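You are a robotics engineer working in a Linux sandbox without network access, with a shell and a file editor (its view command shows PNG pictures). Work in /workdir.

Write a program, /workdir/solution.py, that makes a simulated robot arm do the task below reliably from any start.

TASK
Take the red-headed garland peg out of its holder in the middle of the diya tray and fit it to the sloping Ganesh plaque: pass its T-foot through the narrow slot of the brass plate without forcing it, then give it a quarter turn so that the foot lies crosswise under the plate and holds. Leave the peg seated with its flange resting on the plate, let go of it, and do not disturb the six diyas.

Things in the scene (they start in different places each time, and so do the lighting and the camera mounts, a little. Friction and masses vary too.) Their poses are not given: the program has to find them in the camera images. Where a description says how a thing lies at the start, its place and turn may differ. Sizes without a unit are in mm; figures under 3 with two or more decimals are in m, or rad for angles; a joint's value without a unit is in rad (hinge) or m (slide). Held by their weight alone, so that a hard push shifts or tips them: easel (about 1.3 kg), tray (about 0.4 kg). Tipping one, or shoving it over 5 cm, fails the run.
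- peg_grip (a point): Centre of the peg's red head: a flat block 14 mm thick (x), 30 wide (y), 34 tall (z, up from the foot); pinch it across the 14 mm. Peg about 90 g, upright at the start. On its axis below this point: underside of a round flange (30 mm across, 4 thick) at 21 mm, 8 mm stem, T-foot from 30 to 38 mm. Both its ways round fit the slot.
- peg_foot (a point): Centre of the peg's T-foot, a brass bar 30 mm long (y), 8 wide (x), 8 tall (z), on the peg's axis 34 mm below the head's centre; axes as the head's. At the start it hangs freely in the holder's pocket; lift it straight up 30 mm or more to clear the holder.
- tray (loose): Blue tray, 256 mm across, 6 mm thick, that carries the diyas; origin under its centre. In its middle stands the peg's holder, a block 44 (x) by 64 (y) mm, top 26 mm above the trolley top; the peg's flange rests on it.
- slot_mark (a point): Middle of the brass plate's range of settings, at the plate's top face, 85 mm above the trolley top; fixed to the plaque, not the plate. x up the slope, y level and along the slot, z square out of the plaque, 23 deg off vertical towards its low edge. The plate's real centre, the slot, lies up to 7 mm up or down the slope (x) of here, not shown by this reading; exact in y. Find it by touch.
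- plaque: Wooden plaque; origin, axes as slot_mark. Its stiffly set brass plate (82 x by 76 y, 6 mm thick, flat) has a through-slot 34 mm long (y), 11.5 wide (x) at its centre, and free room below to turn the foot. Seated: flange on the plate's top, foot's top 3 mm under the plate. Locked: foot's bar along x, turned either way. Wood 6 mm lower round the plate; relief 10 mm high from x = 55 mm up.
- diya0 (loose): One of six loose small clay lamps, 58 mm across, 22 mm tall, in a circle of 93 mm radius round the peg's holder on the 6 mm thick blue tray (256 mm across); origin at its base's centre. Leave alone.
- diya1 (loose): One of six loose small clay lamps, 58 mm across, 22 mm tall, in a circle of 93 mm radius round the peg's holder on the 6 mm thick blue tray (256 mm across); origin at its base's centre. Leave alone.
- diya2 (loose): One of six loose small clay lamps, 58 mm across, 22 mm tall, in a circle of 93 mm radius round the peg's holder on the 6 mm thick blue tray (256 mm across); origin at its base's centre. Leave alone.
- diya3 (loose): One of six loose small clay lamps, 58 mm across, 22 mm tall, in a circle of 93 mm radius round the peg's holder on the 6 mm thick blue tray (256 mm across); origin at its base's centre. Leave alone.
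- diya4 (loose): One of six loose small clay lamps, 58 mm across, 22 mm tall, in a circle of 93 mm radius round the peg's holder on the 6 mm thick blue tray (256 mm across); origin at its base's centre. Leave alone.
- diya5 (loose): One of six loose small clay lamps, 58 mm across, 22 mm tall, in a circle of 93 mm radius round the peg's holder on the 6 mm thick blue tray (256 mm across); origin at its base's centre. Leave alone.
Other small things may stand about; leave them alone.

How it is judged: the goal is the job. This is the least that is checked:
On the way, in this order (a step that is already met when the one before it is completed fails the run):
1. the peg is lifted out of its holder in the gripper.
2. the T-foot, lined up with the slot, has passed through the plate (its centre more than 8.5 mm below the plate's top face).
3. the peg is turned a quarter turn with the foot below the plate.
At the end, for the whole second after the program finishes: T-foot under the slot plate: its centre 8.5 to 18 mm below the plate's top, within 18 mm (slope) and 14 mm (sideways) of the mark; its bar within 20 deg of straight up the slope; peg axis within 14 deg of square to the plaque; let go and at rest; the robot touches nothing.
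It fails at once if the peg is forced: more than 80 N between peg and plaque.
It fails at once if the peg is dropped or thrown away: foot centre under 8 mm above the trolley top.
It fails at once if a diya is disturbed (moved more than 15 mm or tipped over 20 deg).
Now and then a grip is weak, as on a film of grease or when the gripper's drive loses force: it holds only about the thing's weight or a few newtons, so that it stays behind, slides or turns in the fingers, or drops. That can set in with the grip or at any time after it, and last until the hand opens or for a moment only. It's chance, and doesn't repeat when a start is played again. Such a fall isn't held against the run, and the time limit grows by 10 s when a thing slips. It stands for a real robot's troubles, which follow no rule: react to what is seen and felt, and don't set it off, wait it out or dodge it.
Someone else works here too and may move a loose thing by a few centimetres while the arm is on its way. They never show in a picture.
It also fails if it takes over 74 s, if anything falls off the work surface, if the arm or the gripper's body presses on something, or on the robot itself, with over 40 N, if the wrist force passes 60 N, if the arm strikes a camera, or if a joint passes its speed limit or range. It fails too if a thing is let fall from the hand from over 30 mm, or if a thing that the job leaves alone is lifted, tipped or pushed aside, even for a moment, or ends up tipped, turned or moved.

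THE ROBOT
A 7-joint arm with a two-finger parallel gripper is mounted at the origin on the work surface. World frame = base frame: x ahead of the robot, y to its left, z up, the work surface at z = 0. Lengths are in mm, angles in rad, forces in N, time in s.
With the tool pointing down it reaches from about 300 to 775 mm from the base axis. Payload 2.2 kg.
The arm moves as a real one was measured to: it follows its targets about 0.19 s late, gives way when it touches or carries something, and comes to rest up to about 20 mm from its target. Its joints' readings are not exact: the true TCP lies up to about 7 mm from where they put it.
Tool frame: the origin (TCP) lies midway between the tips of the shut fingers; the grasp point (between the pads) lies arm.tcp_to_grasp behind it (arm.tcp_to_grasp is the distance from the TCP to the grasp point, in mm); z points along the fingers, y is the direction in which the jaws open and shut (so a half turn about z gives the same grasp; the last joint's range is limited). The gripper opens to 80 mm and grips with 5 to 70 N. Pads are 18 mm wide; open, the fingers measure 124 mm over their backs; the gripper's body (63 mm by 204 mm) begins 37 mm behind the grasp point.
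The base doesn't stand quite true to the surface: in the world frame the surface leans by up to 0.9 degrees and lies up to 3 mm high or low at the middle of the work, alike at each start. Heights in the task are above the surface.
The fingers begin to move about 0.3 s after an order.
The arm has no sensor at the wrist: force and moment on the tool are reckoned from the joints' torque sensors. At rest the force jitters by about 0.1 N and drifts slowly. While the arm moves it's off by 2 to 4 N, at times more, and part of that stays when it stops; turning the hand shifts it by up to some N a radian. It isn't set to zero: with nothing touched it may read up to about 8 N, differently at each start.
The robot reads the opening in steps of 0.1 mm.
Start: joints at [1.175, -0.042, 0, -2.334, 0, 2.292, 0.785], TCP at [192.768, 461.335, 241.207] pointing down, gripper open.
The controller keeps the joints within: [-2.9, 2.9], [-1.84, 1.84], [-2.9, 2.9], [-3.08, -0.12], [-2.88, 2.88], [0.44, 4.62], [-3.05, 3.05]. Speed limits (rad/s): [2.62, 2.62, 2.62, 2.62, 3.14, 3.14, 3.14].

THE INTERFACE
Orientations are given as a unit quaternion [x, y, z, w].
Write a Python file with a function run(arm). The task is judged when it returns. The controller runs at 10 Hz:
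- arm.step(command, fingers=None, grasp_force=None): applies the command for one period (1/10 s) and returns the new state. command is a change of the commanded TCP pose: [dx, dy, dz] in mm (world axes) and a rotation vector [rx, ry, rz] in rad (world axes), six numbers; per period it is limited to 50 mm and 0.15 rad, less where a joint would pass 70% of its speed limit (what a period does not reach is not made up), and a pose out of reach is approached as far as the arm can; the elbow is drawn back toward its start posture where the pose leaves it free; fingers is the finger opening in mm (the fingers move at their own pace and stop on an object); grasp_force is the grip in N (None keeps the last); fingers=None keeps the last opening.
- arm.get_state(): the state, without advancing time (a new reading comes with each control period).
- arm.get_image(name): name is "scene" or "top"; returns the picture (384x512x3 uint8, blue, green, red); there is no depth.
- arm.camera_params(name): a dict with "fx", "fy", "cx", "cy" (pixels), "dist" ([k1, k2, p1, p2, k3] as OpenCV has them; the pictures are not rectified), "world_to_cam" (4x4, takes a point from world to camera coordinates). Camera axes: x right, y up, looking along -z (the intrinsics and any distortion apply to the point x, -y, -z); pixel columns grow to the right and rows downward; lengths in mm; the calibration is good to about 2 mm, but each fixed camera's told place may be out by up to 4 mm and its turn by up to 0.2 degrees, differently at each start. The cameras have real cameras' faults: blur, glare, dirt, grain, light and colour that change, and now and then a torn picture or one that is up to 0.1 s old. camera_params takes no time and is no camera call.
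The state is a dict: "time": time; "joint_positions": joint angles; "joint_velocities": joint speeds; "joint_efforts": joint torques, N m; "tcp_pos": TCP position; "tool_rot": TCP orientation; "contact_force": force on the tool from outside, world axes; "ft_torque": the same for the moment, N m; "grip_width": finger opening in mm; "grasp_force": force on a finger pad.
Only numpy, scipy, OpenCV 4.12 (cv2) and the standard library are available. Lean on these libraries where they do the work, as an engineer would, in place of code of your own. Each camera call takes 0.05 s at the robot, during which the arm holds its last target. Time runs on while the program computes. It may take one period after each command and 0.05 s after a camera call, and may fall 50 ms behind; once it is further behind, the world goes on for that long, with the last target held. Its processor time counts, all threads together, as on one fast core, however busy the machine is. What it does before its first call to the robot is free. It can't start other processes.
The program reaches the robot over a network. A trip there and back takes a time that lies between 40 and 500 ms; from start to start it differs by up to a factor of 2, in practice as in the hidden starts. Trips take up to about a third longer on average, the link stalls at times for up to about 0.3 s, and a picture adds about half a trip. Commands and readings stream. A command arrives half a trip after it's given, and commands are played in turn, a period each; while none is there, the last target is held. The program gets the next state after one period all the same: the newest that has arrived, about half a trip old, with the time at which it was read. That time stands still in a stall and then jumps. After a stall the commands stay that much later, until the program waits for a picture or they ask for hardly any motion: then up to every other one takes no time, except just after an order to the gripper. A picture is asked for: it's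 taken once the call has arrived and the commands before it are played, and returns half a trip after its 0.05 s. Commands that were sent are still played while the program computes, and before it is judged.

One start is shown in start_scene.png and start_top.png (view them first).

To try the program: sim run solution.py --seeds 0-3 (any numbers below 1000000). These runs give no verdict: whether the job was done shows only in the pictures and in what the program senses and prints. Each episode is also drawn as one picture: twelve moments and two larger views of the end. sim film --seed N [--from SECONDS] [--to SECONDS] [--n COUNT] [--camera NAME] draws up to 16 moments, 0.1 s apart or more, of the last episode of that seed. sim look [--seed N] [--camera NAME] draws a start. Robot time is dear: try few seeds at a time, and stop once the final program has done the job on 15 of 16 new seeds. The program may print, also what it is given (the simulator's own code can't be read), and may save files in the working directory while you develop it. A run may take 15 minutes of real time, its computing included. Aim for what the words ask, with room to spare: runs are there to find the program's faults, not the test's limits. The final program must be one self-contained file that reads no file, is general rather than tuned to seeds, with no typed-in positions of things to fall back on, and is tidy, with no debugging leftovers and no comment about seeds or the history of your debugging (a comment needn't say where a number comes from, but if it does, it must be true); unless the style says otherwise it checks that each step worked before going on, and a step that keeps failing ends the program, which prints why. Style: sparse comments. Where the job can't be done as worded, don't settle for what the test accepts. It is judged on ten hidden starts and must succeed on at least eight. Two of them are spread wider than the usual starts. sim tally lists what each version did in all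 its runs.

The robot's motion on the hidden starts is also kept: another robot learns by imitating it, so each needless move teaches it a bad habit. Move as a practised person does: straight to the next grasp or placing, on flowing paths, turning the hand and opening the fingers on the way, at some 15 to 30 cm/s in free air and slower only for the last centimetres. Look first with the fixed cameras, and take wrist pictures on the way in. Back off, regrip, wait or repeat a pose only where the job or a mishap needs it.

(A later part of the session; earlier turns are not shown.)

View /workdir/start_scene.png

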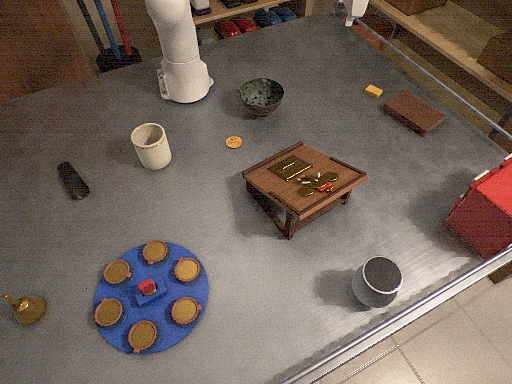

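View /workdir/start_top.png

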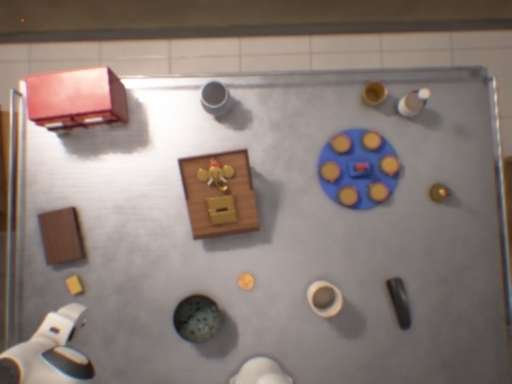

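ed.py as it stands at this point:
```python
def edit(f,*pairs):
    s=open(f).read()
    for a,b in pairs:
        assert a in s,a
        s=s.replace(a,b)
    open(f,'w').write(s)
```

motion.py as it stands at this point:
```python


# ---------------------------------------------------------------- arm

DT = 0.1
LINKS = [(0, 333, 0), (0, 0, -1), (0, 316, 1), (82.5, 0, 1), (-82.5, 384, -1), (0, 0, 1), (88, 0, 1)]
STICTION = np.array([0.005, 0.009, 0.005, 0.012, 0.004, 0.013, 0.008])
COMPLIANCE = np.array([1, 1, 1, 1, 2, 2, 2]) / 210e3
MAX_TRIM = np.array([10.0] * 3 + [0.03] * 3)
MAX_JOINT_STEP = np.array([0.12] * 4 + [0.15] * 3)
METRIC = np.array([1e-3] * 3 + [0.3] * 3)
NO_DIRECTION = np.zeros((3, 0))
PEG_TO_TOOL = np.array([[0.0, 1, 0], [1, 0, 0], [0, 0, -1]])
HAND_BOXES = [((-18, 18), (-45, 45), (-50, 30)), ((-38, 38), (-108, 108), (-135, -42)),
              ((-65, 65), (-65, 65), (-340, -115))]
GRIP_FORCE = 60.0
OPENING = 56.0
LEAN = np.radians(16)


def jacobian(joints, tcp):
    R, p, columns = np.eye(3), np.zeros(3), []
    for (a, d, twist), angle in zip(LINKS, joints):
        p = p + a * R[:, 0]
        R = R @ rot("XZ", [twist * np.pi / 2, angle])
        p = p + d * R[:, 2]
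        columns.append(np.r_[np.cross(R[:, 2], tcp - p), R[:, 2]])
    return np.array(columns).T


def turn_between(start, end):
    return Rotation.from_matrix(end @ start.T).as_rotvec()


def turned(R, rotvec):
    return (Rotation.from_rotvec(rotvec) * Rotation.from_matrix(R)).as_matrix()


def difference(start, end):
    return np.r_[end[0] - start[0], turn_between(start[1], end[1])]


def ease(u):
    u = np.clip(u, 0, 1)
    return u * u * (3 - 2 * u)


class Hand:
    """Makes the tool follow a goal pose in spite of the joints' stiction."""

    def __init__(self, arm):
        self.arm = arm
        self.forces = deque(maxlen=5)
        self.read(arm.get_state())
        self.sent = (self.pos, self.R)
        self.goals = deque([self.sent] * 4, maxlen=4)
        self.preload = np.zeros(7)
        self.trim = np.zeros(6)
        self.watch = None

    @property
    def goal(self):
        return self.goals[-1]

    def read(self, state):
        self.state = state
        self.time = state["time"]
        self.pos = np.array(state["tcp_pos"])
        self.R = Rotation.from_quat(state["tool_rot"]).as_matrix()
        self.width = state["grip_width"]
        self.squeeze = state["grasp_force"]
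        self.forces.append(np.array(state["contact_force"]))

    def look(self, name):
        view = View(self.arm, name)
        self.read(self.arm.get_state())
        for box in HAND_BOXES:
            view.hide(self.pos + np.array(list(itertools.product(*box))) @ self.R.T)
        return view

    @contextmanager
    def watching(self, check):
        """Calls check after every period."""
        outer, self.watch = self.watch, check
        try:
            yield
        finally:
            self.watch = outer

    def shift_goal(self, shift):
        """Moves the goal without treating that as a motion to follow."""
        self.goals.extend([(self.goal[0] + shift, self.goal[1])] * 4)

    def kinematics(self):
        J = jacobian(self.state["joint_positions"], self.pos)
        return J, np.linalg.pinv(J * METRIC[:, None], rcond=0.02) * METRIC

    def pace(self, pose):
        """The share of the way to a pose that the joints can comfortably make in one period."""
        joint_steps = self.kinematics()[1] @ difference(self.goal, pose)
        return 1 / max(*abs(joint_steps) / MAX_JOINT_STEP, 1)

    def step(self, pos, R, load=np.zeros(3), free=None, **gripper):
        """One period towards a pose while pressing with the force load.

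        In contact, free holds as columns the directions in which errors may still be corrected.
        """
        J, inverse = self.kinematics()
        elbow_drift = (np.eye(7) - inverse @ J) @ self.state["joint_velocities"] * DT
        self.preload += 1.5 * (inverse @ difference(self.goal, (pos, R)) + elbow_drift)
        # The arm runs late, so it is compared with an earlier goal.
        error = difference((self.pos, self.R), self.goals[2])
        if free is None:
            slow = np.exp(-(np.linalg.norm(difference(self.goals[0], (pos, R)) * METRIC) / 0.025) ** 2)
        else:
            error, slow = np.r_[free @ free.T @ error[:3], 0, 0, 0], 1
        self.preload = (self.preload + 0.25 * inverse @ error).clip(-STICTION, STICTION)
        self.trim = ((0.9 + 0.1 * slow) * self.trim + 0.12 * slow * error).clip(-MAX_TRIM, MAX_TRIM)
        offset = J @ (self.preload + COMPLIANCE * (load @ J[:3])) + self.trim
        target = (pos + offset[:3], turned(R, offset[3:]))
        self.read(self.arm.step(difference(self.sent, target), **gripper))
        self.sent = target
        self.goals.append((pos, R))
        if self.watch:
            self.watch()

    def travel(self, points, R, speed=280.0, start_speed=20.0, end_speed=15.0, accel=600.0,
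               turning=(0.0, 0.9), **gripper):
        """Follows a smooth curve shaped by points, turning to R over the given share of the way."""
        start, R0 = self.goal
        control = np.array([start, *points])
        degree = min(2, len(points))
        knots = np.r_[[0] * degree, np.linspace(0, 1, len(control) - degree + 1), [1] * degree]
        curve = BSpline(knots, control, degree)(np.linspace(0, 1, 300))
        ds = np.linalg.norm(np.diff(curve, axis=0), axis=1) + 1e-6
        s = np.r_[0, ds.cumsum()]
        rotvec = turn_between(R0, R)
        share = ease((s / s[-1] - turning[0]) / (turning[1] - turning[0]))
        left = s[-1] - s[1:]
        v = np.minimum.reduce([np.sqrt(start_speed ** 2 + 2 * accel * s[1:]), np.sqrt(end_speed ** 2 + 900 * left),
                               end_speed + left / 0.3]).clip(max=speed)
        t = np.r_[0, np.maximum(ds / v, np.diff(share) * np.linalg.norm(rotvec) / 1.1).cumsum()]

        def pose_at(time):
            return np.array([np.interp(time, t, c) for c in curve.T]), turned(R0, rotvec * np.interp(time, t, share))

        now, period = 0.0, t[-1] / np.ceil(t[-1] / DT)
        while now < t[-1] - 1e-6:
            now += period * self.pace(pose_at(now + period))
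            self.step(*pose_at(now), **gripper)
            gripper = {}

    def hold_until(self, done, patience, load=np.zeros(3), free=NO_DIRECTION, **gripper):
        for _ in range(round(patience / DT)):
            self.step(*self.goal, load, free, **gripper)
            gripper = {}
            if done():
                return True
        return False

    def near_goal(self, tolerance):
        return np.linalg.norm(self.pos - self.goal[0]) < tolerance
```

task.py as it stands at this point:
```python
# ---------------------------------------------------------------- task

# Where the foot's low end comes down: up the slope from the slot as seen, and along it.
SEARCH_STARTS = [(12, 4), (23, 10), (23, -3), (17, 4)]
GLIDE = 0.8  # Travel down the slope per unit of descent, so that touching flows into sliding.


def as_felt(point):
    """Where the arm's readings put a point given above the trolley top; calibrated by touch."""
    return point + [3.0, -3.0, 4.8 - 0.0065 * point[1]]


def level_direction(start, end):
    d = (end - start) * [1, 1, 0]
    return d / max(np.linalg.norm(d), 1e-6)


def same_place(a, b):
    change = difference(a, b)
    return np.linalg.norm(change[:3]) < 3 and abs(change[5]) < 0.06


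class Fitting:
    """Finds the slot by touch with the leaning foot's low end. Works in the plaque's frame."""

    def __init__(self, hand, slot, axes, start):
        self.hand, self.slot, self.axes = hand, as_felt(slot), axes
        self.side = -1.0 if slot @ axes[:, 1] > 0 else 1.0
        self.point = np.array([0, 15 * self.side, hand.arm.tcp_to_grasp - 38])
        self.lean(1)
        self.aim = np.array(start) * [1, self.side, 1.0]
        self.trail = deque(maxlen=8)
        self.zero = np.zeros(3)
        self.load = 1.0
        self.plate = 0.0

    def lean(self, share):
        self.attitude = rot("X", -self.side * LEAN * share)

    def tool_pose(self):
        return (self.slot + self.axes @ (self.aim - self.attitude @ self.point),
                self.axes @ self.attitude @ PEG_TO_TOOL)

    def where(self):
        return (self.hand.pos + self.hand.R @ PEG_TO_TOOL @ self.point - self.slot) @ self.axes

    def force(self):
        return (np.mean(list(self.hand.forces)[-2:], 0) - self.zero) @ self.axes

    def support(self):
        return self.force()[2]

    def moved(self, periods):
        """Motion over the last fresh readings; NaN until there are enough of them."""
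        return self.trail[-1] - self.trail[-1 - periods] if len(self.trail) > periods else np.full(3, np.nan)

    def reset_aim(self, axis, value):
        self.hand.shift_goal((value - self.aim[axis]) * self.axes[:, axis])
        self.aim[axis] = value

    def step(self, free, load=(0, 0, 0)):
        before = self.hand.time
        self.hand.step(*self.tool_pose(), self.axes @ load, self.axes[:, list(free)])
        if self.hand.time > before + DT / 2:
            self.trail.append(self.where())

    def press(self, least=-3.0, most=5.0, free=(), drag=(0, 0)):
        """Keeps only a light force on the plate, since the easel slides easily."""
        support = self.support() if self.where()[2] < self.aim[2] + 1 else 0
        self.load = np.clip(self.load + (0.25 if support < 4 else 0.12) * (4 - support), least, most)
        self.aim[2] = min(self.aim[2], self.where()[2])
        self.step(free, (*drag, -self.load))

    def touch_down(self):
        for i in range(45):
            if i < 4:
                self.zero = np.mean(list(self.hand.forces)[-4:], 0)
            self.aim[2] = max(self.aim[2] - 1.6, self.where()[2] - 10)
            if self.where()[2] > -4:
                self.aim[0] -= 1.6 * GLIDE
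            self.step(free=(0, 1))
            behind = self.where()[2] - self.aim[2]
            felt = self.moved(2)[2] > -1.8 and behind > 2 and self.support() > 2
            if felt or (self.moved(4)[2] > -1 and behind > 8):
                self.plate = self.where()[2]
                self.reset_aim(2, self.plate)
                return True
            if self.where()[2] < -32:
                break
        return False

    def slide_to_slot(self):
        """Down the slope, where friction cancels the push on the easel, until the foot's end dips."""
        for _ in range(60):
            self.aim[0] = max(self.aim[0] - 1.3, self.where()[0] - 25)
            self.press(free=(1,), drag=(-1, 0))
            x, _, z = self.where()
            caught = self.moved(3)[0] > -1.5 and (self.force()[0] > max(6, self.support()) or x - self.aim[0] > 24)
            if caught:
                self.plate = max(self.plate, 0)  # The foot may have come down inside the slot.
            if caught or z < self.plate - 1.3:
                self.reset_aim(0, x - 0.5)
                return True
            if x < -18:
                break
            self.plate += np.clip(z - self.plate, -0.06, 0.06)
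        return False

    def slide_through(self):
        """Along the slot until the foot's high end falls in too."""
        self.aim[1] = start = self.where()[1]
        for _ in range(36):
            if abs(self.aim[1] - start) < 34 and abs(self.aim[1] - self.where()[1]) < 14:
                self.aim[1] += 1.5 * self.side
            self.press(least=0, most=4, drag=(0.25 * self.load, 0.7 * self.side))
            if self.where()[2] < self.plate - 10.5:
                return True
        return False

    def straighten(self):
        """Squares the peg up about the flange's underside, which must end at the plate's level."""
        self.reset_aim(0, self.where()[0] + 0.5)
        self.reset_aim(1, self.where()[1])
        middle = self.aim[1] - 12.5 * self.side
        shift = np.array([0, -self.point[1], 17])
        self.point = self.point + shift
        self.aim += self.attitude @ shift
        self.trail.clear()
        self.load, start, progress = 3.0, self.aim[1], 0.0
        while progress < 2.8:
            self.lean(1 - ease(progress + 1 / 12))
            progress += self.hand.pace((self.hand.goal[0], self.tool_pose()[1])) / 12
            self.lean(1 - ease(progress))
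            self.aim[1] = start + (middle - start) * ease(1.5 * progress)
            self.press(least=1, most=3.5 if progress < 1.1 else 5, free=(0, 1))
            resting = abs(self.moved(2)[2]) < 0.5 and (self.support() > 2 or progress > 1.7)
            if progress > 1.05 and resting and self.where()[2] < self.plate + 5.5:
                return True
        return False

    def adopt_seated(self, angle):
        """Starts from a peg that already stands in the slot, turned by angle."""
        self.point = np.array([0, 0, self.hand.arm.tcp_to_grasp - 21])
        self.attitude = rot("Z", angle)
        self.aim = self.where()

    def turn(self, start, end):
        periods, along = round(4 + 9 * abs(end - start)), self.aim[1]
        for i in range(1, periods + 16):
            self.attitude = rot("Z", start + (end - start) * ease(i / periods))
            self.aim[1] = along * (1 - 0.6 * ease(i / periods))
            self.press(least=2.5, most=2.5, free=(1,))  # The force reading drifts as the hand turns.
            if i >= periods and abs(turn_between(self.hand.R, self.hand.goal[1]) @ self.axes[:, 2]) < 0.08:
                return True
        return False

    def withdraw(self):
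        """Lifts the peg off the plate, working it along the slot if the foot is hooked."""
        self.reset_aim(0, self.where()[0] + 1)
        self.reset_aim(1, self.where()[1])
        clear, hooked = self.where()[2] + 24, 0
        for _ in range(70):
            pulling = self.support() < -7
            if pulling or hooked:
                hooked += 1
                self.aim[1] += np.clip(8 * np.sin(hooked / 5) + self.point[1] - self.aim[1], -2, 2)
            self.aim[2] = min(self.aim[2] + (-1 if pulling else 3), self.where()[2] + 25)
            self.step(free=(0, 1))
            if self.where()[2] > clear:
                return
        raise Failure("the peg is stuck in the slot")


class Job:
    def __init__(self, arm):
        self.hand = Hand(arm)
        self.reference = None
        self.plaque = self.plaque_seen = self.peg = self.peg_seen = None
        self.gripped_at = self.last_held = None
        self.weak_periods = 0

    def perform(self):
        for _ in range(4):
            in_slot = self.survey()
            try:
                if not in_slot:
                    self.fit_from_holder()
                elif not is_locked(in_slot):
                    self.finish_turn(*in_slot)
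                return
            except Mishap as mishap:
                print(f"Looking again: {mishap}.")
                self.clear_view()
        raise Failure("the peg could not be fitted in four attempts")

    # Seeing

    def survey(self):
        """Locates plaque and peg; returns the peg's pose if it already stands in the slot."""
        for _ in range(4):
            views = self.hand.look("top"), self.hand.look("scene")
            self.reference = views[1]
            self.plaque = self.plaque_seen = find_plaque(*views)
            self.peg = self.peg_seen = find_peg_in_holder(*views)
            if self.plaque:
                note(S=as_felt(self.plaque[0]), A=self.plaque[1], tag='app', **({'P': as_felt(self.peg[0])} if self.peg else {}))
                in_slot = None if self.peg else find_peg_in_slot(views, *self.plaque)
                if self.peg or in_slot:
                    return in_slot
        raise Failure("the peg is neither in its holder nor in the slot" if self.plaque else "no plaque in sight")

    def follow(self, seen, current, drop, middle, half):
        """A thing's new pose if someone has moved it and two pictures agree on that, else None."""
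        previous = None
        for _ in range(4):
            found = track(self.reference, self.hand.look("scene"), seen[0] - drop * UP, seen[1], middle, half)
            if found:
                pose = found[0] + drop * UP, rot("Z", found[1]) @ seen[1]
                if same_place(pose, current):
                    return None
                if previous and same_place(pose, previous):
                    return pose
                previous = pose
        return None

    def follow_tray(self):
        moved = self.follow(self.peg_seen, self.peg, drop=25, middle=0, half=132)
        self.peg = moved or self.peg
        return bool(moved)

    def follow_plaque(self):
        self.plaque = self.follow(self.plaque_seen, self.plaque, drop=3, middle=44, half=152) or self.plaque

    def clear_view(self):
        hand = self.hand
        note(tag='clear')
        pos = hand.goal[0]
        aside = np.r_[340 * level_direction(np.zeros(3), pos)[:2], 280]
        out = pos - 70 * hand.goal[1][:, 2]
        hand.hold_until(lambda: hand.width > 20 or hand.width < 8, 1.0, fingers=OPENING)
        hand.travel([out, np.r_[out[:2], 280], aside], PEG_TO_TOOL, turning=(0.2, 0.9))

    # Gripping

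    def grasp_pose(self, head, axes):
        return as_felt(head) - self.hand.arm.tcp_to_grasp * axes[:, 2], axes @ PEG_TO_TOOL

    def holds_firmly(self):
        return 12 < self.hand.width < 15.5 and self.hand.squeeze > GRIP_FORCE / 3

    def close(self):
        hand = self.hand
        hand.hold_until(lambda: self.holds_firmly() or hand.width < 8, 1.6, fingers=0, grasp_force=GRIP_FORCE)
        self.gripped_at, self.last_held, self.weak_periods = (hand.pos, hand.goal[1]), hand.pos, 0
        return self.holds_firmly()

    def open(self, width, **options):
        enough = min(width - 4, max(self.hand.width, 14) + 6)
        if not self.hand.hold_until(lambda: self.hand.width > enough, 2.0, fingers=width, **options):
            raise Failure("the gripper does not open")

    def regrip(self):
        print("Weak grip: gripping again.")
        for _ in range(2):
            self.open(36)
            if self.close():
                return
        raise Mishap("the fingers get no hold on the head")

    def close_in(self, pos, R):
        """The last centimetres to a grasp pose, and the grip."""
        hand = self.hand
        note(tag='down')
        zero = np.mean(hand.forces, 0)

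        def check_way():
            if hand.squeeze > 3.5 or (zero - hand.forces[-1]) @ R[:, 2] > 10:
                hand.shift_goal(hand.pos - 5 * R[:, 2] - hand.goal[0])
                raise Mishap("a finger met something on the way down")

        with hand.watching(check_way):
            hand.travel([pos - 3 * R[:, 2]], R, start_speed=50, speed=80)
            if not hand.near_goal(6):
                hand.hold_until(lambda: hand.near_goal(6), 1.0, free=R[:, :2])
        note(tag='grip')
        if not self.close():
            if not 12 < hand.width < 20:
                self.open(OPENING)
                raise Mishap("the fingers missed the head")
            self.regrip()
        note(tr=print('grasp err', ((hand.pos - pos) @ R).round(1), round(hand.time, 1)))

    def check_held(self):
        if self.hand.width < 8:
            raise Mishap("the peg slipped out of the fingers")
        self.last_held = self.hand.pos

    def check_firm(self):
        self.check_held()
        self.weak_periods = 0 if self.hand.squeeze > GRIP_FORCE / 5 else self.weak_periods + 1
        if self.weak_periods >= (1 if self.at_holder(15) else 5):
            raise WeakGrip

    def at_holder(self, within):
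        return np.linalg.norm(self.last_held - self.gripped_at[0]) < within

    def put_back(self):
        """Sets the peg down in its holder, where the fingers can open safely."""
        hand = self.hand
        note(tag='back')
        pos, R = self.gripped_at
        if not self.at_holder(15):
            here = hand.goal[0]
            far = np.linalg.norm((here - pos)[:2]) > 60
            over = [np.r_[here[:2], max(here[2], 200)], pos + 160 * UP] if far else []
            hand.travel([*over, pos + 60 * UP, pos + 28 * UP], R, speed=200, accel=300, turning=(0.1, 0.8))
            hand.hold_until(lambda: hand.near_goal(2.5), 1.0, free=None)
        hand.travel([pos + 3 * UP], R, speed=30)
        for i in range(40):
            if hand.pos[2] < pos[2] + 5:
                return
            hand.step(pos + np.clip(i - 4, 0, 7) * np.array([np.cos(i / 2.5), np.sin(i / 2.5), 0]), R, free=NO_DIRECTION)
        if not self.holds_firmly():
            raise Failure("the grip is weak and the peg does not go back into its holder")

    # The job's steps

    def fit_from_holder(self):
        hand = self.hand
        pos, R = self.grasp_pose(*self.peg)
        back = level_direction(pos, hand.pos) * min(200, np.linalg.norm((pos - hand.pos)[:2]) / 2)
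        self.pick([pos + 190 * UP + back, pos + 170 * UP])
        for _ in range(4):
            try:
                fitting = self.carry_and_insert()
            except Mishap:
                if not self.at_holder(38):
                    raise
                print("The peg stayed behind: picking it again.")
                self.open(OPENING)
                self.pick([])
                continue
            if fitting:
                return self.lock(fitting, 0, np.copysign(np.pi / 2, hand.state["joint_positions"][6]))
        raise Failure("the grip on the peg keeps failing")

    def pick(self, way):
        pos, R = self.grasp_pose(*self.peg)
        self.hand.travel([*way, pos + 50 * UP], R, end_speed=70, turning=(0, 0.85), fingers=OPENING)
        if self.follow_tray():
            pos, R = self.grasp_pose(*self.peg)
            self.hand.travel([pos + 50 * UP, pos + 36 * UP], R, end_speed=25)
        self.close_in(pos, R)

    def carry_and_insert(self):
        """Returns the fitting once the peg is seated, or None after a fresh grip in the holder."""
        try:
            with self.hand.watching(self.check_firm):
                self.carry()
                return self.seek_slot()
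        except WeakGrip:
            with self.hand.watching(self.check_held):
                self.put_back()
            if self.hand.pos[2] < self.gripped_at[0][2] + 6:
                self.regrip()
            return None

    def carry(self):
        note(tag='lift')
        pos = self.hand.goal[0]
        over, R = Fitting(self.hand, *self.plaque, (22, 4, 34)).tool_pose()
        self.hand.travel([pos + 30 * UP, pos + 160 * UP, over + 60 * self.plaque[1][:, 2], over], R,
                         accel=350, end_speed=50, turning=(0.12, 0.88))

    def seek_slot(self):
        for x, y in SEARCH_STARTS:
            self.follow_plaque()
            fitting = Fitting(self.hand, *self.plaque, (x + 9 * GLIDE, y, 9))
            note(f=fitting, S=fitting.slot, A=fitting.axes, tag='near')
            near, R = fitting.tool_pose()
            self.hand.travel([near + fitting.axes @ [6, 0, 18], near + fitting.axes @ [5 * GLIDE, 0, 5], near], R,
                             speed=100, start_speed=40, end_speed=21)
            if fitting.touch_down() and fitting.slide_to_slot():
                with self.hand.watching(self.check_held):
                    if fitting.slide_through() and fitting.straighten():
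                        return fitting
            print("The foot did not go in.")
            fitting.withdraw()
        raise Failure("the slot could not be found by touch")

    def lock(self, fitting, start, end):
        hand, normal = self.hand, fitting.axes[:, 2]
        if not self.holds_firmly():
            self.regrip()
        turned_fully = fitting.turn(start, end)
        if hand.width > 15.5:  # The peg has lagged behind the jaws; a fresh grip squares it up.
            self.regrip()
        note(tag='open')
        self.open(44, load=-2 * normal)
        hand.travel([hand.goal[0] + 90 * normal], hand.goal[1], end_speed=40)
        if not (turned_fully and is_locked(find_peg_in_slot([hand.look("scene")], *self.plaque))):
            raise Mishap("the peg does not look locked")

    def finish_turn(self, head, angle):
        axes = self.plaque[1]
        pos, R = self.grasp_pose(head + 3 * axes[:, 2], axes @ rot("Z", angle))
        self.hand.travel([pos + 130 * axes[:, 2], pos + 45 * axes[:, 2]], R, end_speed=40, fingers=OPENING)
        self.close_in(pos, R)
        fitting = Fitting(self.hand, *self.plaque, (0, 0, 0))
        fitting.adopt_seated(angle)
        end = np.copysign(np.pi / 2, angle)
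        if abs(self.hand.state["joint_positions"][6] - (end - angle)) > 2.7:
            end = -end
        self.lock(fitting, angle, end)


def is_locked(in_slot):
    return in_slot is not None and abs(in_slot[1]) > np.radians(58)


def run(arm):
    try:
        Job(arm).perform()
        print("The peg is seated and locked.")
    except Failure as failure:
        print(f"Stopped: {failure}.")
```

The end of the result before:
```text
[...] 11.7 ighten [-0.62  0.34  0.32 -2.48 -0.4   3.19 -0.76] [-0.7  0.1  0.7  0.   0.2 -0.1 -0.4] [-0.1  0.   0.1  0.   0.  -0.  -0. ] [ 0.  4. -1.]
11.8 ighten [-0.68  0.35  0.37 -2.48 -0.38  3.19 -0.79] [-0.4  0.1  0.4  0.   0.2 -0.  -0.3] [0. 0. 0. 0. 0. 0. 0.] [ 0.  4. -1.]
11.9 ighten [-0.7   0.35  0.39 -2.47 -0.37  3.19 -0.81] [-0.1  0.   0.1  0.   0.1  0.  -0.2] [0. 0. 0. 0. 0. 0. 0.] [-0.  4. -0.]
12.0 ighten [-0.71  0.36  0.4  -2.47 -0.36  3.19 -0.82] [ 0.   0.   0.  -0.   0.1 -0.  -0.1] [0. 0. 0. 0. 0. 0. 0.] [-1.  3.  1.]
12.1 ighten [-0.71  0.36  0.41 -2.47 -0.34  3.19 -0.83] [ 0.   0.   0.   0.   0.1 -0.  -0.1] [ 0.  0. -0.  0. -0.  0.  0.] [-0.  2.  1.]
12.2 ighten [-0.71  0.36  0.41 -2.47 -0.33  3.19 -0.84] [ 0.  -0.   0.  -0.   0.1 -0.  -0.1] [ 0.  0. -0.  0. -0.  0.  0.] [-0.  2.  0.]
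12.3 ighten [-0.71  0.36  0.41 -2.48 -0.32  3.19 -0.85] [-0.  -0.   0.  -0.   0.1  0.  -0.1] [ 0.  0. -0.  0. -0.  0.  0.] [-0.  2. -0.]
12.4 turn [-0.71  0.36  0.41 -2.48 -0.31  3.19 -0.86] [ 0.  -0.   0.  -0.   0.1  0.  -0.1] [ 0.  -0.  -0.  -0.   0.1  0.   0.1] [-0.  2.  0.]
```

```bash
cd /workdir && sed -i 's/^MAX_JOINT_STEP = .*/MAX_JOINT_STEP = np.array([0.1] * 4 + [0.11, 0.13, 0.13])/' motion.py && cat tl.py && python3 tl.py 2>&1 | tail -70
```

```text
import vision as V,pickle,numpy as np,cv2,time
V.note=lambda **k:0
class A:
    def __init__(s,d):s.d=d
    def camera_params(s,n):return s.d['cam'][n]
    def get_image(s,n):return s.d['img'][n][0]
fh=V.fit_head;M=[]
def f(*a):
    r=fh(*a);M.append(r);return r
V.fit_head=f;T=[]
for s,d in pickle.load(open('data/looks.pkl','rb')).items():
    top,sc=V.View(A(d),'top'),V.View(A(d),'scene');M.clear();t=time.process_time()
    pl=V.find_plaque(top,sc);pg=V.find_peg_in_holder(top,sc);o=f'{s} {time.process_time()-t:.2f}s'
    tiles=[np.zeros((100,100,3))]*3
    def nm(x):return x*200./np.percentile(x,98)
    if pl:
        yaw=np.arctan2(pl[1][1,0],pl[1][0,0]);a,b=V.find_slot(top,pl[0],yaw),V.find_slot(sc,pl[0],yaw)
        y2=yaw
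        for _ in range(6):y2+=V.edge_skew(sc,b[1],y2)
        o+=f' plaque {a[0]:.2f} {b[0]:.2f} {(b[1]-a[1])[:2].round()} yaw {np.degrees(yaw):.0f} d{np.degrees(y2-yaw):.1f}'
        tiles=[nm(v.rectify(d['img'][n][0],c[1],pl[1],np.arange(-50,50)*1.3,np.arange(-50,50)*1.3)) for v,n,c in((top,'top',a),(sc,'scene',b))]+tiles[:1]
        for x in tiles[:2]:x[49:52,49:52]=(0,255,0)
    o+=f' | tray {V.find_tray(top)[0]:.2f} '+str([(round(float(m),2),round(np.degrees(V.half_turn_range(q[-1])))) for m,q in sorted(M,key=lambda x:x[0])])+('' if pg else ' NOPEG')
    if pg:
        q=[np.arctan2(pg[1][1,0],pg[1][0,0])];o+=f' D{np.degrees(V.half_turn_range(q[0]-min(M,key=lambda x:x[0])[1][-1])):.0f}';c=(V.fit_standing_head([sc],pg[0],np.eye(3)) or pg)[0];u=sc.project(c)[0]
        x=nm(cv2.resize(cv2.getRectSubPix(d['img']['scene'][0],(33,33),tuple(u)),(100,100),interpolation=cv2.INTER_CUBIC))
        P=(sc.project(c+np.array([[-26,-36,-21],[26,-36,-21],[26,36,-21],[-26,36,-21]])@V.rot('Z',q[-1]).T)-u)*3+50
        cv2.polylines(x,[P.astype('i4')],True,(0,255,0));tiles[2]=x
    x=np.hstack(tiles).clip(0,255).astype('u1');cv2.putText(x,str(s),(2,12),0,.4,(255,255,255));T.append(x);print(o)
cv2.imwrite('z0.png',np.vstack([np.hstack(T[i:i+6]) for i in range(0,60,6)]))
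18 0.12s plaque 0.91 0.95 [ 1. -2.] yaw -15 d0.1 | tray 0.63 [(0.1, 8), (0.1, 7), (0.46, -90)] D-12
100 0.13s plaque 1.06 0.74 [-2. -2.] yaw -16 d0.1 | tray 0.64 [(0.17, 18), (0.17, 14), (0.23, 38)] D6
101 0.12s plaque 1.04 0.70 [ -4. -10.] yaw 4 d-0.7 | tray 0.64 [(0.07, -28), (0.07, -28), (0.07, -29)] D0
102 0.13s plaque 1.05 0.74 [-1.  3.] yaw -7 d0.8 | tray 0.65 [(0.06, 13), (0.06, 11), (0.19, -20)] D4
103 0.13s plaque 0.99 0.68 [-3.  3.] yaw 13 d-0.6 | tray 0.66 [(0.11, 25), (0.11, 26), (0.3, 53)] D-4
104 0.13s plaque 1.07 0.80 [-0.  6.] yaw -12 d-0.3 | tray 0.63 [(0.06, -23), (0.06, -23), (0.06, -23)] D0
105 0.12s plaque 1.00 0.68 [-4.  8.] yaw 1 d0.2 | tray 0.62 [(0.06, 4), (0.06, 4), (0.09, -10)] D4
106 0.12s plaque 1.01 0.64 [-8. -8.] yaw -1 d-0.5 | tray 0.65 [(0.15, -22), (0.15, -15), (0.15, -26)] D0
107 0.13s plaque 1.00 0.89 [-1.  2.] yaw 8 d0.9 | tray 0.66 [(0.1, 21), (0.1, 20), (0.1, 23)] D2
108 0.11s plaque 0.92 0.68 [-1.  8.] yaw -6 d1.1 | tray 0.66 [(0.04, 19), (0.04, 19), (0.53, -90)] D2
109 0.14s plaque 1.01 0.61 [-5.  2.] yaw -5 d1.1 | tray 0.65 [(0.11, 0), (0.12, 1), (0.18, -35)] D-8
110 0.13s plaque 1.01 0.74 [-2. -5.] yaw -0 d-0.3 | tray 0.63 [(0.06, 28), (0.06, 28), (0.1, 39)] D-4
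111 0.13s plaque 1.01 0.82 [ 1. -9.] yaw 6 d-0.9 | tray 0.61 [(0.11, 53), (0.11, 53), (0.11, 55)] D-4
112 0.13s plaque 0.81 0.57 [-3.  7.] yaw -16 d-0.3 | tray 0.66 [(0.07, -18), (0.07, -18), (0.07, -18)] D2
113 0.12s plaque 1.04 0.93 [-1. -4.] yaw 4 d-0.3 | tray 0.64 [(0.2, -21), (0.2, -21), (0.21, -12)] D4
114 0.12s plaque 1.04 0.62 [ -3. -26.] yaw 7 d-2.1 | tray 0.66 [(0.13, -6), (0.13, 1), (0.43, 86)] D-4
115 0.11s plaque 0.85 0.66 [-6.  7.] yaw 12 d-0.7 | tray 0.63 [(0.07, 0), (0.07, -4), (0.15, -31)] D-6
116 0.12s plaque 1.02 0.77 [-2.  7.] yaw 16 d-0.1 | tray 0.66 [(0.12, 8), (0.12, 15), (0.22, -26)] D0
117 0.12s plaque 1.00 0.61 [-13.  14.] yaw -5 d0.5 | tray 0.67 [(0.07, 15), (0.07, 15), (0.08, 19)] D0
118 0.13s plaque 1.03 0.81 [-4. -3.] yaw -10 d-1.3 | tray 0.65 [(0.14, 37), (0.15, 42), (0.58, -14)] D-4
119 0.13s plaque 1.02 0.78 [-1. -0.] yaw -13 d-0.8 | tray 0.65 [(0.1, -35), (0.1, -33), (0.13, -45)] D6
120 0.12s plaque 0.96 0.59 [1. 5.] yaw 5 d0.8 | tray 0.65 [(0.16, -31), (0.16, -31), (0.16, -38)] D2
121 0.12s plaque 0.88 0.68 [-7.  9.] yaw 3 d0.6 | tray 0.66 [(0.08, -23), (0.08, -23), (0.08, -22)] D0
122 0.11s plaque 0.80 0.59 [-4. 13.] yaw -11 d0.3 | tray 0.67 [(0.06, -27), (0.06, -24), (0.49, -89)] D4
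123 0.13s plaque 0.87 0.67 [-5. 12.] yaw -11 d-0.4 | tray 0.67 [(0.1, -43), (0.1, -40), (0.1, -40)] D4
124 0.11s plaque 1.02 0.58 [-7.  2.] yaw 9 d-0.3 | tray 0.60 [(0.07, 8), (0.07, 6), (0.43, -88)] D-6
125 0.14s plaque 1.01 0.63 [-6. -2.] yaw -11 d-2.0 | tray 0.65 [(0.08, 39), (0.08, 38), (0.08, 38)] D-2
126 0.13s plaque 1.04 0.70 [-2. -3.] yaw 16 d0.3 | tray 0.65 [(0.08, 10), (0.08, 8), (0.2, -26)] D0
127 0.12s plaque 0.99 0.65 [  3. -20.] yaw 14 d-0.8 | tray 0.66 [(0.1, 27), (0.11, 19), (0.5, 90)] D-2
128 0.15s plaque 1.01 0.49 [-0.  3.] yaw -3 d0.6 | tray 0.63 [(0.2, 37), (0.2, 37), (0.2, 37)] D-2
129 0.13s plaque 0.96 0.75 [ -3. -13.] yaw 13 d-0.5 | tray 0.61 [(0.09, -15), (0.09, -14), (0.09, -19)] D-4
130 0.14s plaque 1.05 0.64 [-5. -6.] yaw -3 d-0.9 | tray 0.64 [(0.23, 2), (0.23, -9), (0.29, -37)] D-20
131 0.12s plaque 1.02 0.79 [-11.  13.] yaw -12 d0.5 | tray 0.56 [(0.09, -24), (0.09, -25), (0.59, 89)] D6
132 0.15s plaque 1.03 0.63 [-6. -2.] yaw 13 d-0.6 | tray 0.51 [(0.09, 44), (0.09, 44), (0.1, 43)] D2
133 0.15s plaque 1.06 0.74 [-3.  5.] yaw 3 d-0.0 | tray 0.63 [(0.07, 18), (0.07, 18), (0.45, -65)] D0
134 0.14s plaque 0.86 0.71 [-4. -3.] yaw 10 d-0.8 | tray 0.66 [(0.06, -4), (0.06, -4), (0.1, -21)] D-2
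135 0.14s plaque 1.06 0.65 [-7. -6.] yaw 17 d-0.5 | tray 0.60 [(0.08, -22), (0.08, -22), (0.08, -24)] D-2
136 0.14s plaque 0.99 0.97 [ 0. -2.] yaw -5 d0.0 | tray 0.67 [(0.1, -15), (0.1, -17), (0.1, -18)] D-2
137 0.13s plaque 0.83 0.71 [-3. 11.] yaw 4 d0.3 | tray 0.66 [(0.07, -14), (0.07, -9), (0.09, -24)] D2
138 0.14s plaque 0.77 0.58 [-4. -4.] yaw 15 d0.1 | tray 0.66 [(0.07, -19), (0.07, -18), (0.07, -19)] D0
139 0.15s plaque 0.95 0.62 [ 0. -3.] yaw -15 d-1.1 | tray 0.63 [(0.04, -4), (0.04, -4), (0.2, 32)] D-2
140 0.11s plaque 0.84 0.67 [-5.  8.] yaw -11 d2.2 | tray 0.65 [(0.05, -18), (0.05, -18), (0.57, -90)] D0
141 0.14s plaque 1.04 0.65 [-4.  3.] yaw -10 d-0.2 | tray 0.68 [(0.13, -35), (0.13, -37), (0.13, -15)] D8
142 0.13s plaque 1.04 0.71 [-2. -4.] yaw 16 d-0.6 | tray 0.66 [(0.46, 21), (0.48, 6), (0.72, 86)] D-24
143 0.14s plaque 1.02 0.73 [-0.  4.] yaw 5 d-0.0 | tray 0.66 [(0.05, -43), (0.05, -43), (0.05, -45)] D2
144 0.13s plaque 1.02 0.65 [-2.  3.] yaw -13 d-0.3 | tray 0.66 [(0.12, 30), (0.12, 30), (0.13, 33)] D-6
145 0.14s plaque 1.03 0.72 [ -0. -16.] yaw -10 d-1.7 | tray 0.64 [(0.08, 25), (0.08, 27), (0.1, 11)] D-6
146 0.11s plaque 1.04 0.48 [-0. 10.] yaw -4 d0.3 | tray 0.63 [(0.11, -18), (0.11, -18), (0.62, -89)] D4
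147 0.13s plaque 0.91 0.71 [-5. -2.] yaw 2 d0.2 | tray 0.65 [(0.09, -3), (0.09, -1), (0.12, -20)] D-6
148 0.13s plaque 0.91 0.82 [1. 8.] yaw 5 d0.6 | tray 0.63 [(0.08, -7), (0.08, -7), (0.11, -22)] D-10
149 0.14s plaque 0.98 0.57 [-9.  6.] yaw 9 d-0.3 | tray 0.64 [(0.11, 18), (0.11, 19), (0.54, -72)] D6
150 0.17s plaque 1.03 0.75 [-14.  14.] yaw -6 d2.1 | tray 0.64 [(0.09, -37), (0.09, -37), (0.09, -36), (0.67, -64), (0.67, -48), (0.73, -5)] D10
151 0.13s plaque 1.03 0.66 [-6. -4.] yaw 7 d-0.7 | tray 0.63 [(0.13, 47), (0.13, 47), (0.14, 46)] D-2
152 0.12s plaque 0.98 0.76 [ -4. -10.] yaw 1 d-1.1 | tray 0.64 [(0.08, 3), (0.08, 2), (0.35, -89)] D-8
153 0.15s plaque 0.96 0.89 [2. 8.] yaw 12 d0.0 | tray 0.64 [(0.1, -4), (0.1, -1), (0.12, -14)] D6
154 0.13s plaque 1.04 0.69 [-5.  8.] yaw -10 d-0.1 | tray 0.67 [(0.09, 29), (0.09, 30), (0.11, 15)] D-10
155 0.13s plaque 1.02 0.77 [-9. 16.] yaw 4 d2.3 | tray 0.68 [(0.09, 27), (0.09, 24), (0.45, -74)] D-6
156 0.14s plaque 0.89 0.63 [  0. -10.] yaw -15 d0.2 | tray 0.63 [(0.07, 15), (0.07, 17), (0.48, 62)] D-2
157 0.13s plaque 1.05 0.84 [-5.  3.] yaw -10 d-0.8 | tray 0.66 [(0.08, 15), (0.08, 15), (0.41, 62)] D-2
158 0.13s plaque 1.04 0.73 [-5. -6.] yaw 3 d-0.4 | tray 0.64 [(0.27, 41), (0.27, 42), (0.82, -62)] D4
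159 0.13s plaque 0.85 0.69 [-5.  4.] yaw -7 d-0.7 | tray 0.65 [(0.06, 23), (0.06, 23), (0.34, 59)] D0
```

```bash
cd /workdir && cat inj.py; cat vision.py motion.py task.py dbg.py > dev.py; sim run dev.py --seeds 114,127,142 | grep -v drawn
```

```text

class _Faulty:
    def __init__(s,arm):
        s.a=arm;s.n=0;s.done=False
        k=int(abs(arm.camera_params('top')['world_to_cam'][0][3])*1e4)%100000
        s.mode={32742:'carry',26132:'behind',50772:'noturn',15324:'search'}.get(k,'turn');print('FAULT',s.mode)
        if s.mode=='noturn':
            t=Fitting.turn
            def w(f,a,b):
                Fitting.turn=t;return t(f,a,b*.25)
            Fitting.turn=w
    def __getattr__(s,n):return getattr(s.a,n)
    def step(s,c,**k):
        tag={'carry':'lift','behind':'lift','search':'o_slot','turn':'ighten'}.get(s.mode)
        if _D['tag']==tag and not s.done:
            s.n+=1
            if s.mode=='behind':
                if s.n==1:k['fingers']=22
                if s.n==5:k['fingers']=0;s.done=True
            elif s.n==(9 if s.mode=='carry' else 1):k['grasp_force']=5;s.done=True
        st=dict(s.a.step(c,**k))
        if s.mode=='behind' and _D['tag']=='lift':st['grasp_force']=60
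        return st
_run2=run
def run(arm):_run2(_Faulty(arm))
seed 114: ran (16.86 s, 0.41 s of it while the program computed)
  peaks (forces smoothed over 0.04 s; joint_speed as a share of its limit): {'wrist_N': 11.83, 'joint_speed': 0.35}
  printed:
    head 2 0.08 -7 [ 0.1 -0.2 -1.3 11.8]
    track 0.78 [-0.1 -0.4  0. ] 0.0
    grasp err [ 0.8  1.6 -0.5] 5.1
    track 0.83 [ 0.3 -0.3  0. ] 0.0
      touch_down True 8.8 [13.5  4.6  0.5] 0.5 1.0 13.7 60
      slide_to_slot True 9.4 [ 1.5  3.1 -3.9] 0.2 1.0 13.7 60
      slide_through True 10.3 [  1.4  17.5 -10.5] 0.2 1.0 13.7 60
      straighten True 11.8 [0.2 1.5 1.4] 0.2 1.0 13.7 60
      turn True 13.7 [4.8 2.9 1.6] 0.2 1.0 13.7 60
    head 1 0.02 89 [-7.8  9.5]
    The peg is seated and locked.
    END [0. 0. 0.]
    track 0.79 [-0.9  0.3  0. ] 0.0
    track 0.93 [-0.4 -0.3  0. ] 0.0
    vmax [0.35 0.24 0.33 0.19 0.18 0.27 0.32] F 14.6
    id 46528 S [ 595. -207.   91.] P [594.  55.  51.]
seed 127: ran (18.92 s, 0.38 s of it while the program computed)
  peaks (forces smoothed over 0.04 s; joint_speed as a share of its limit): {'wrist_N': 14.65, 'joint_speed': 0.61}
  printed:
    head 2 0.06 24 [ 0.1  1.6 -8.3  3. ]
    track 0.63 [ 0.5 -0.2  0. ] 0.0
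    grasp err [-0.7  0.9 -0.7] 6.0
    track 0.85 [ 0.3 -0.2  0. ] 0.0
      touch_down True 10.6 [12.4 -4.  -0.4] -0.4 -1.0 13.7 60
      slide_to_slot True 11.2 [ 2.4 -2.8 -2.3] -0.7 -1.0 13.7 60
      slide_through True 12.2 [ -1.3 -16.  -12. ] -0.7 -1.0 13.7 60
      straighten True 13.8 [0.6 1.1 0.5] -0.7 -1.0 13.7 60
      turn True 15.7 [ 2.7 -1.3  0.8] -0.7 -1.0 13.7 60
    head 1 0.02 -86 [-9.6  3. ]
    The peg is seated and locked.
    END [0. 0. 0.]
    track 0.79 [-0.8 -0.5  0. ] 0.0
    track 0.94 [-0.  0.  0.] 0.0
    vmax [0.55 0.27 0.61 0.31 0.49 0.17 0.37] F 14.4
    id 93897 S [507. 213.  88.] P [ 671. -213.   53.]
seed 142: ran (18.27 s, 0.37 s of it while the program computed)
  peaks (forces smoothed over 0.04 s; joint_speed as a share of its limit): {'wrist_N': 10.22, 'joint_speed': 0.35}
  printed:
    head 2 0.46 21 [-1.2  1.5 -9.8 -1.3]
    track 0.81 [0. 0. 0.] 0.0
    grasp err [ 0.9  2.4 -1. ] 5.0
    track 0.84 [0.2 0.5 0. ] 0.0
      touch_down True 9.1 [11.1  3.4 -2.3] -2.3 1.0 13.9 25
      slide_to_slot True 9.8 [ 2.2 -1.3 -4. ] -2.7 1.0 13.7 60
      slide_through True 11.4 [  2.8  18.6 -13.4] -2.7 1.0 13.7 60
      straighten True 12.7 [ 0.4  2.6 -1.7] -2.7 1.0 13.7 60
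      turn True 14.8 [ 9.6 -0.8 -2.8] -2.7 1.0 13.7 60
    head 1 0.04 88 [1.7 1. ]
    The peg is seated and locked.
    END [0. 0. 0.]
    track 0.84 [4.9 3.8 0. ] 0.0
    track 0.95 [-0.8 -0.4 -0. ] 0.0
    vmax [0.24 0.24 0.18 0.18 0.12 0.22 0.35] F 9.8
    id 26906 S [ 675. -231.   91.] P [566.  89.  51.]
3 run
```

```bash
cd /workdir && grep -n "MAX_JOINT_STEP" motion.py && cat > inj2.py <<'E'

_t=Fitting.turn
def _w(f,a,b):
    Fitting.turn=_t;return _t(f,a,b*.25)
Fitting.turn=_w
_sv=Job.survey
def _s2(j):
    Job.survey=_sv;r=_sv(j);j.peg=(j.peg[0]+[20,-22,0],j.peg[1]);return r
Job.survey=_s2
E
cat vision.py motion.py task.py dbg.py inj2.py > devi.py; sim run devi.py --seeds 30
```

```text
10:MAX_JOINT_STEP = np.array([0.1] * 4 + [0.11, 0.13, 0.13])
101:        return 1 / max(*abs(joint_steps) / MAX_JOINT_STEP, 1)
seed 30: ran (26.17 s, 0.54 s of it while the program computed)
  peaks (forces smoothed over 0.04 s; joint_speed as a share of its limit): {'wrist_N': 9.99, 'joint_speed': 0.46}
  printed:
    head 2 0.05 -25 [-0.7 -1.5  1.1 -0.3]
    track 0.6 [ 0.7 -0.3  0. ] 0.0
    track 0.58 [ 0.7 -0.3  0. ] 0.0
    grasp err [ 1.1  0.3 -2.8] 6.7
    track 0.84 [ 0.3 -0.3  0. ] 0.0
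      touch_down True 10.4 [18.3 -4.5  6.3] 6.3 -1.0 13.7 60
      slide_to_slot True 11.2 [ 2.4 -2.4  3.1] 5.9 -1.0 13.7 60
      slide_through True 11.7 [  1.8 -11.3  -5.1] 5.9 -1.0 13.7 60
      straighten True 13.3 [2.1 3.5 6.5] 5.9 -1.0 13.7 60
      turn True 14.2 [3.1 1.5 6.6] 5.9 -1.0 13.7 60
    head 1 0.02 -30 [ 0.3 -3.2]
    Looking again: the peg does not look locked.
    head 2 4.87 63 [  1.   16.7   9.9 -18.7]
    head 1 2.06 84 [ 1.2 17.1]
    head 1 85.41 62 [  9.6 -18.6]
    head 2 0.07 -31 [-2.8 -2.1  1.1 -1.7]
    grasp err [ 1.3 -0.3  1.5] 21.8
      turn True 23.1 [-1.9  0.6  1.4] 0.0 -1.0 13.7 60
    head 1 0.02 84 [-0.6  3.1]
    The peg is seated and locked.
    END [0. 0. 0.]
    track 0.85 [-0.   0.4  0. ] 0.0
    vmax [0.4  0.34 0.38 0.31 0.29 0.35 0.46] F 19.5
    id 71191 S [545. 241.  88.] P [695. -68.  52.]
seed 30 drawn, picture: /workdir/pics/film_53_30.png
1 run
```

```bash
cd /workdir && python3 - <<'E'
from ed import edit
edit('motion.py',("GRIP_FORCE = 60.0\nOPENING = 56.0\nLEAN = np.radians(16)\n",""))
edit('task.py',("# Where the foot's low end","GRIP_FORCE = 60.0\nOPENING = 56.0\nLEAN = np.radians(16)\n# Where the foot's low end"),
("            hand.step(pos + np.clip(i - 4, 0, 7) * np.array([np.cos(i / 2.5), np.sin(i / 2.5), 0]), R, free=NO_DIRECTION)\n",
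 "            spiral = np.clip(i - 4, 0, 7) * np.array([np.cos(i / 2.5), np.sin(i / 2.5), 0])\n            hand.step(pos + spiral, R, free=NO_DIRECTION)\n"))
E
cat vision.py motion.py task.py | grep -vE '^\s*note\(' > solution.py
grep -nE 'note|seed|pickle|debug' solution.py; awk 'length>120{print FILENAME": "FNR}' solution.py; python3 -m py_compile solution.py; python3 -m pyflakes solution.py 2>&1 | head -3
python3 - <<'E'
import ast,re,collections
s=open('/workdir/solution.py').read();t=ast.parse(s)
c=collections.Counter(re.findall(r'\w+',s))
for n in ast.walk(t):
    if isinstance(n,(ast.FunctionDef,ast.ClassDef)) and c[n.name]<2: print('unused def',n.name)
    if isinstance(n,ast.FunctionDef):
        ld={x.id for x in ast.walk(n) if isinstance(x,ast.Name) and isinstance(x.ctx,ast.Load)}
        st={x.id for x in ast.walk(n) if isinstance(x,ast.Name) and isinstance(x.ctx,ast.Store)}|{a.arg for a in n.args.args}
        if st-ld-{'_','self'}: print(n.name,st-ld-{'_','self'})
al={x.attr for x in ast.walk(t) if isinstance(x,ast.Attribute) and isinstance(x.ctx,ast.Load)}
print({x.attr for x in ast.walk(t) if isinstance(x,ast.Attribute) and isinstance(x.ctx,ast.Store)}-al)
print([k for k in re.findall(r'^([A-Z_]+) =',s,re.M) if c[k]<2], len(s.splitlines()))
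E
```

```text
unused def run
fit_from_holder {'R'}
set()
[] 893
```

```bash
cd /workdir && python3 - <<'E'
from ed import edit
edit('task.py',("        pos, R = self.grasp_pose(*self.peg)\n        back =","        pos = self.grasp_pose(*self.peg)[0]\n        back ="))
E
cat vision.py motion.py task.py | grep -vE '^\s*note\(' > solution.py; sim run solution.py --seeds 200-203
```

```text
seed 200: ran (17.27 s, 0.23 s of it while the program computed)
  peaks (forces smoothed over 0.04 s; joint_speed as a share of its limit): {'wrist_N': 9.08, 'joint_speed': 0.49}
  printed:
    The peg is seated and locked.
seed 201: ran (19.05 s, 0.25 s of it while the program computed)
  peaks (forces smoothed over 0.04 s; joint_speed as a share of its limit): {'wrist_N': 11.43, 'joint_speed': 0.33}
  printed:
    The peg is seated and locked.
seed 202: ran (18.74 s, 0.25 s of it while the program computed)
  peaks (forces smoothed over 0.04 s; joint_speed as a share of its limit): {'wrist_N': 10.47, 'joint_speed': 0.4}
  printed:
    The peg is seated and locked.
seed 203: ran (19.64 s, 0.33 s of it while the program computed)
  peaks (forces smoothed over 0.04 s; joint_speed as a share of its limit): {'wrist_N': 12.52, 'joint_speed': 0.34}; upsets: ['easel was moved 23 mm at 8.9 s']
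  printed:
    The peg is seated and locked.
seed 200 drawn, picture: /workdir/pics/film_57_200.png
seed 201 drawn, picture: /workdir/pics/film_57_201.png
seed 202 drawn, picture: /workdir/pics/film_57_202.png
seed 203 drawn, picture: /workdir/pics/film_57_203.png
4 run
```

View /workdir/pics/film_57_203.png

```bash
cd /workdir && python3 -c "
import cv2;print(cv2.imread('pics/film_57_203.png').shape)"
```

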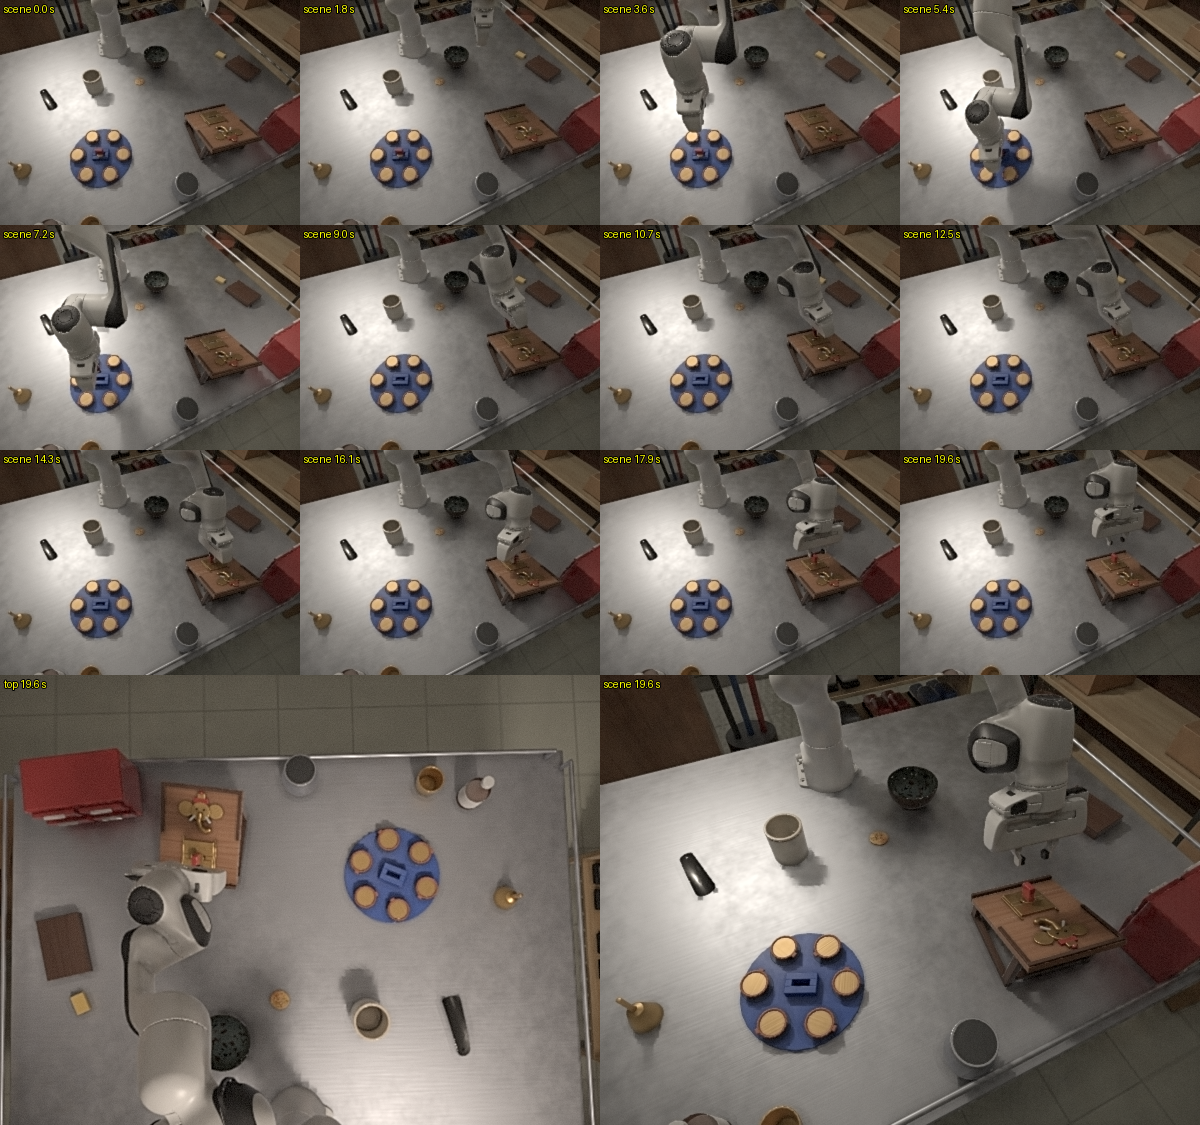

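```text
(1125, 1200, 3)
```

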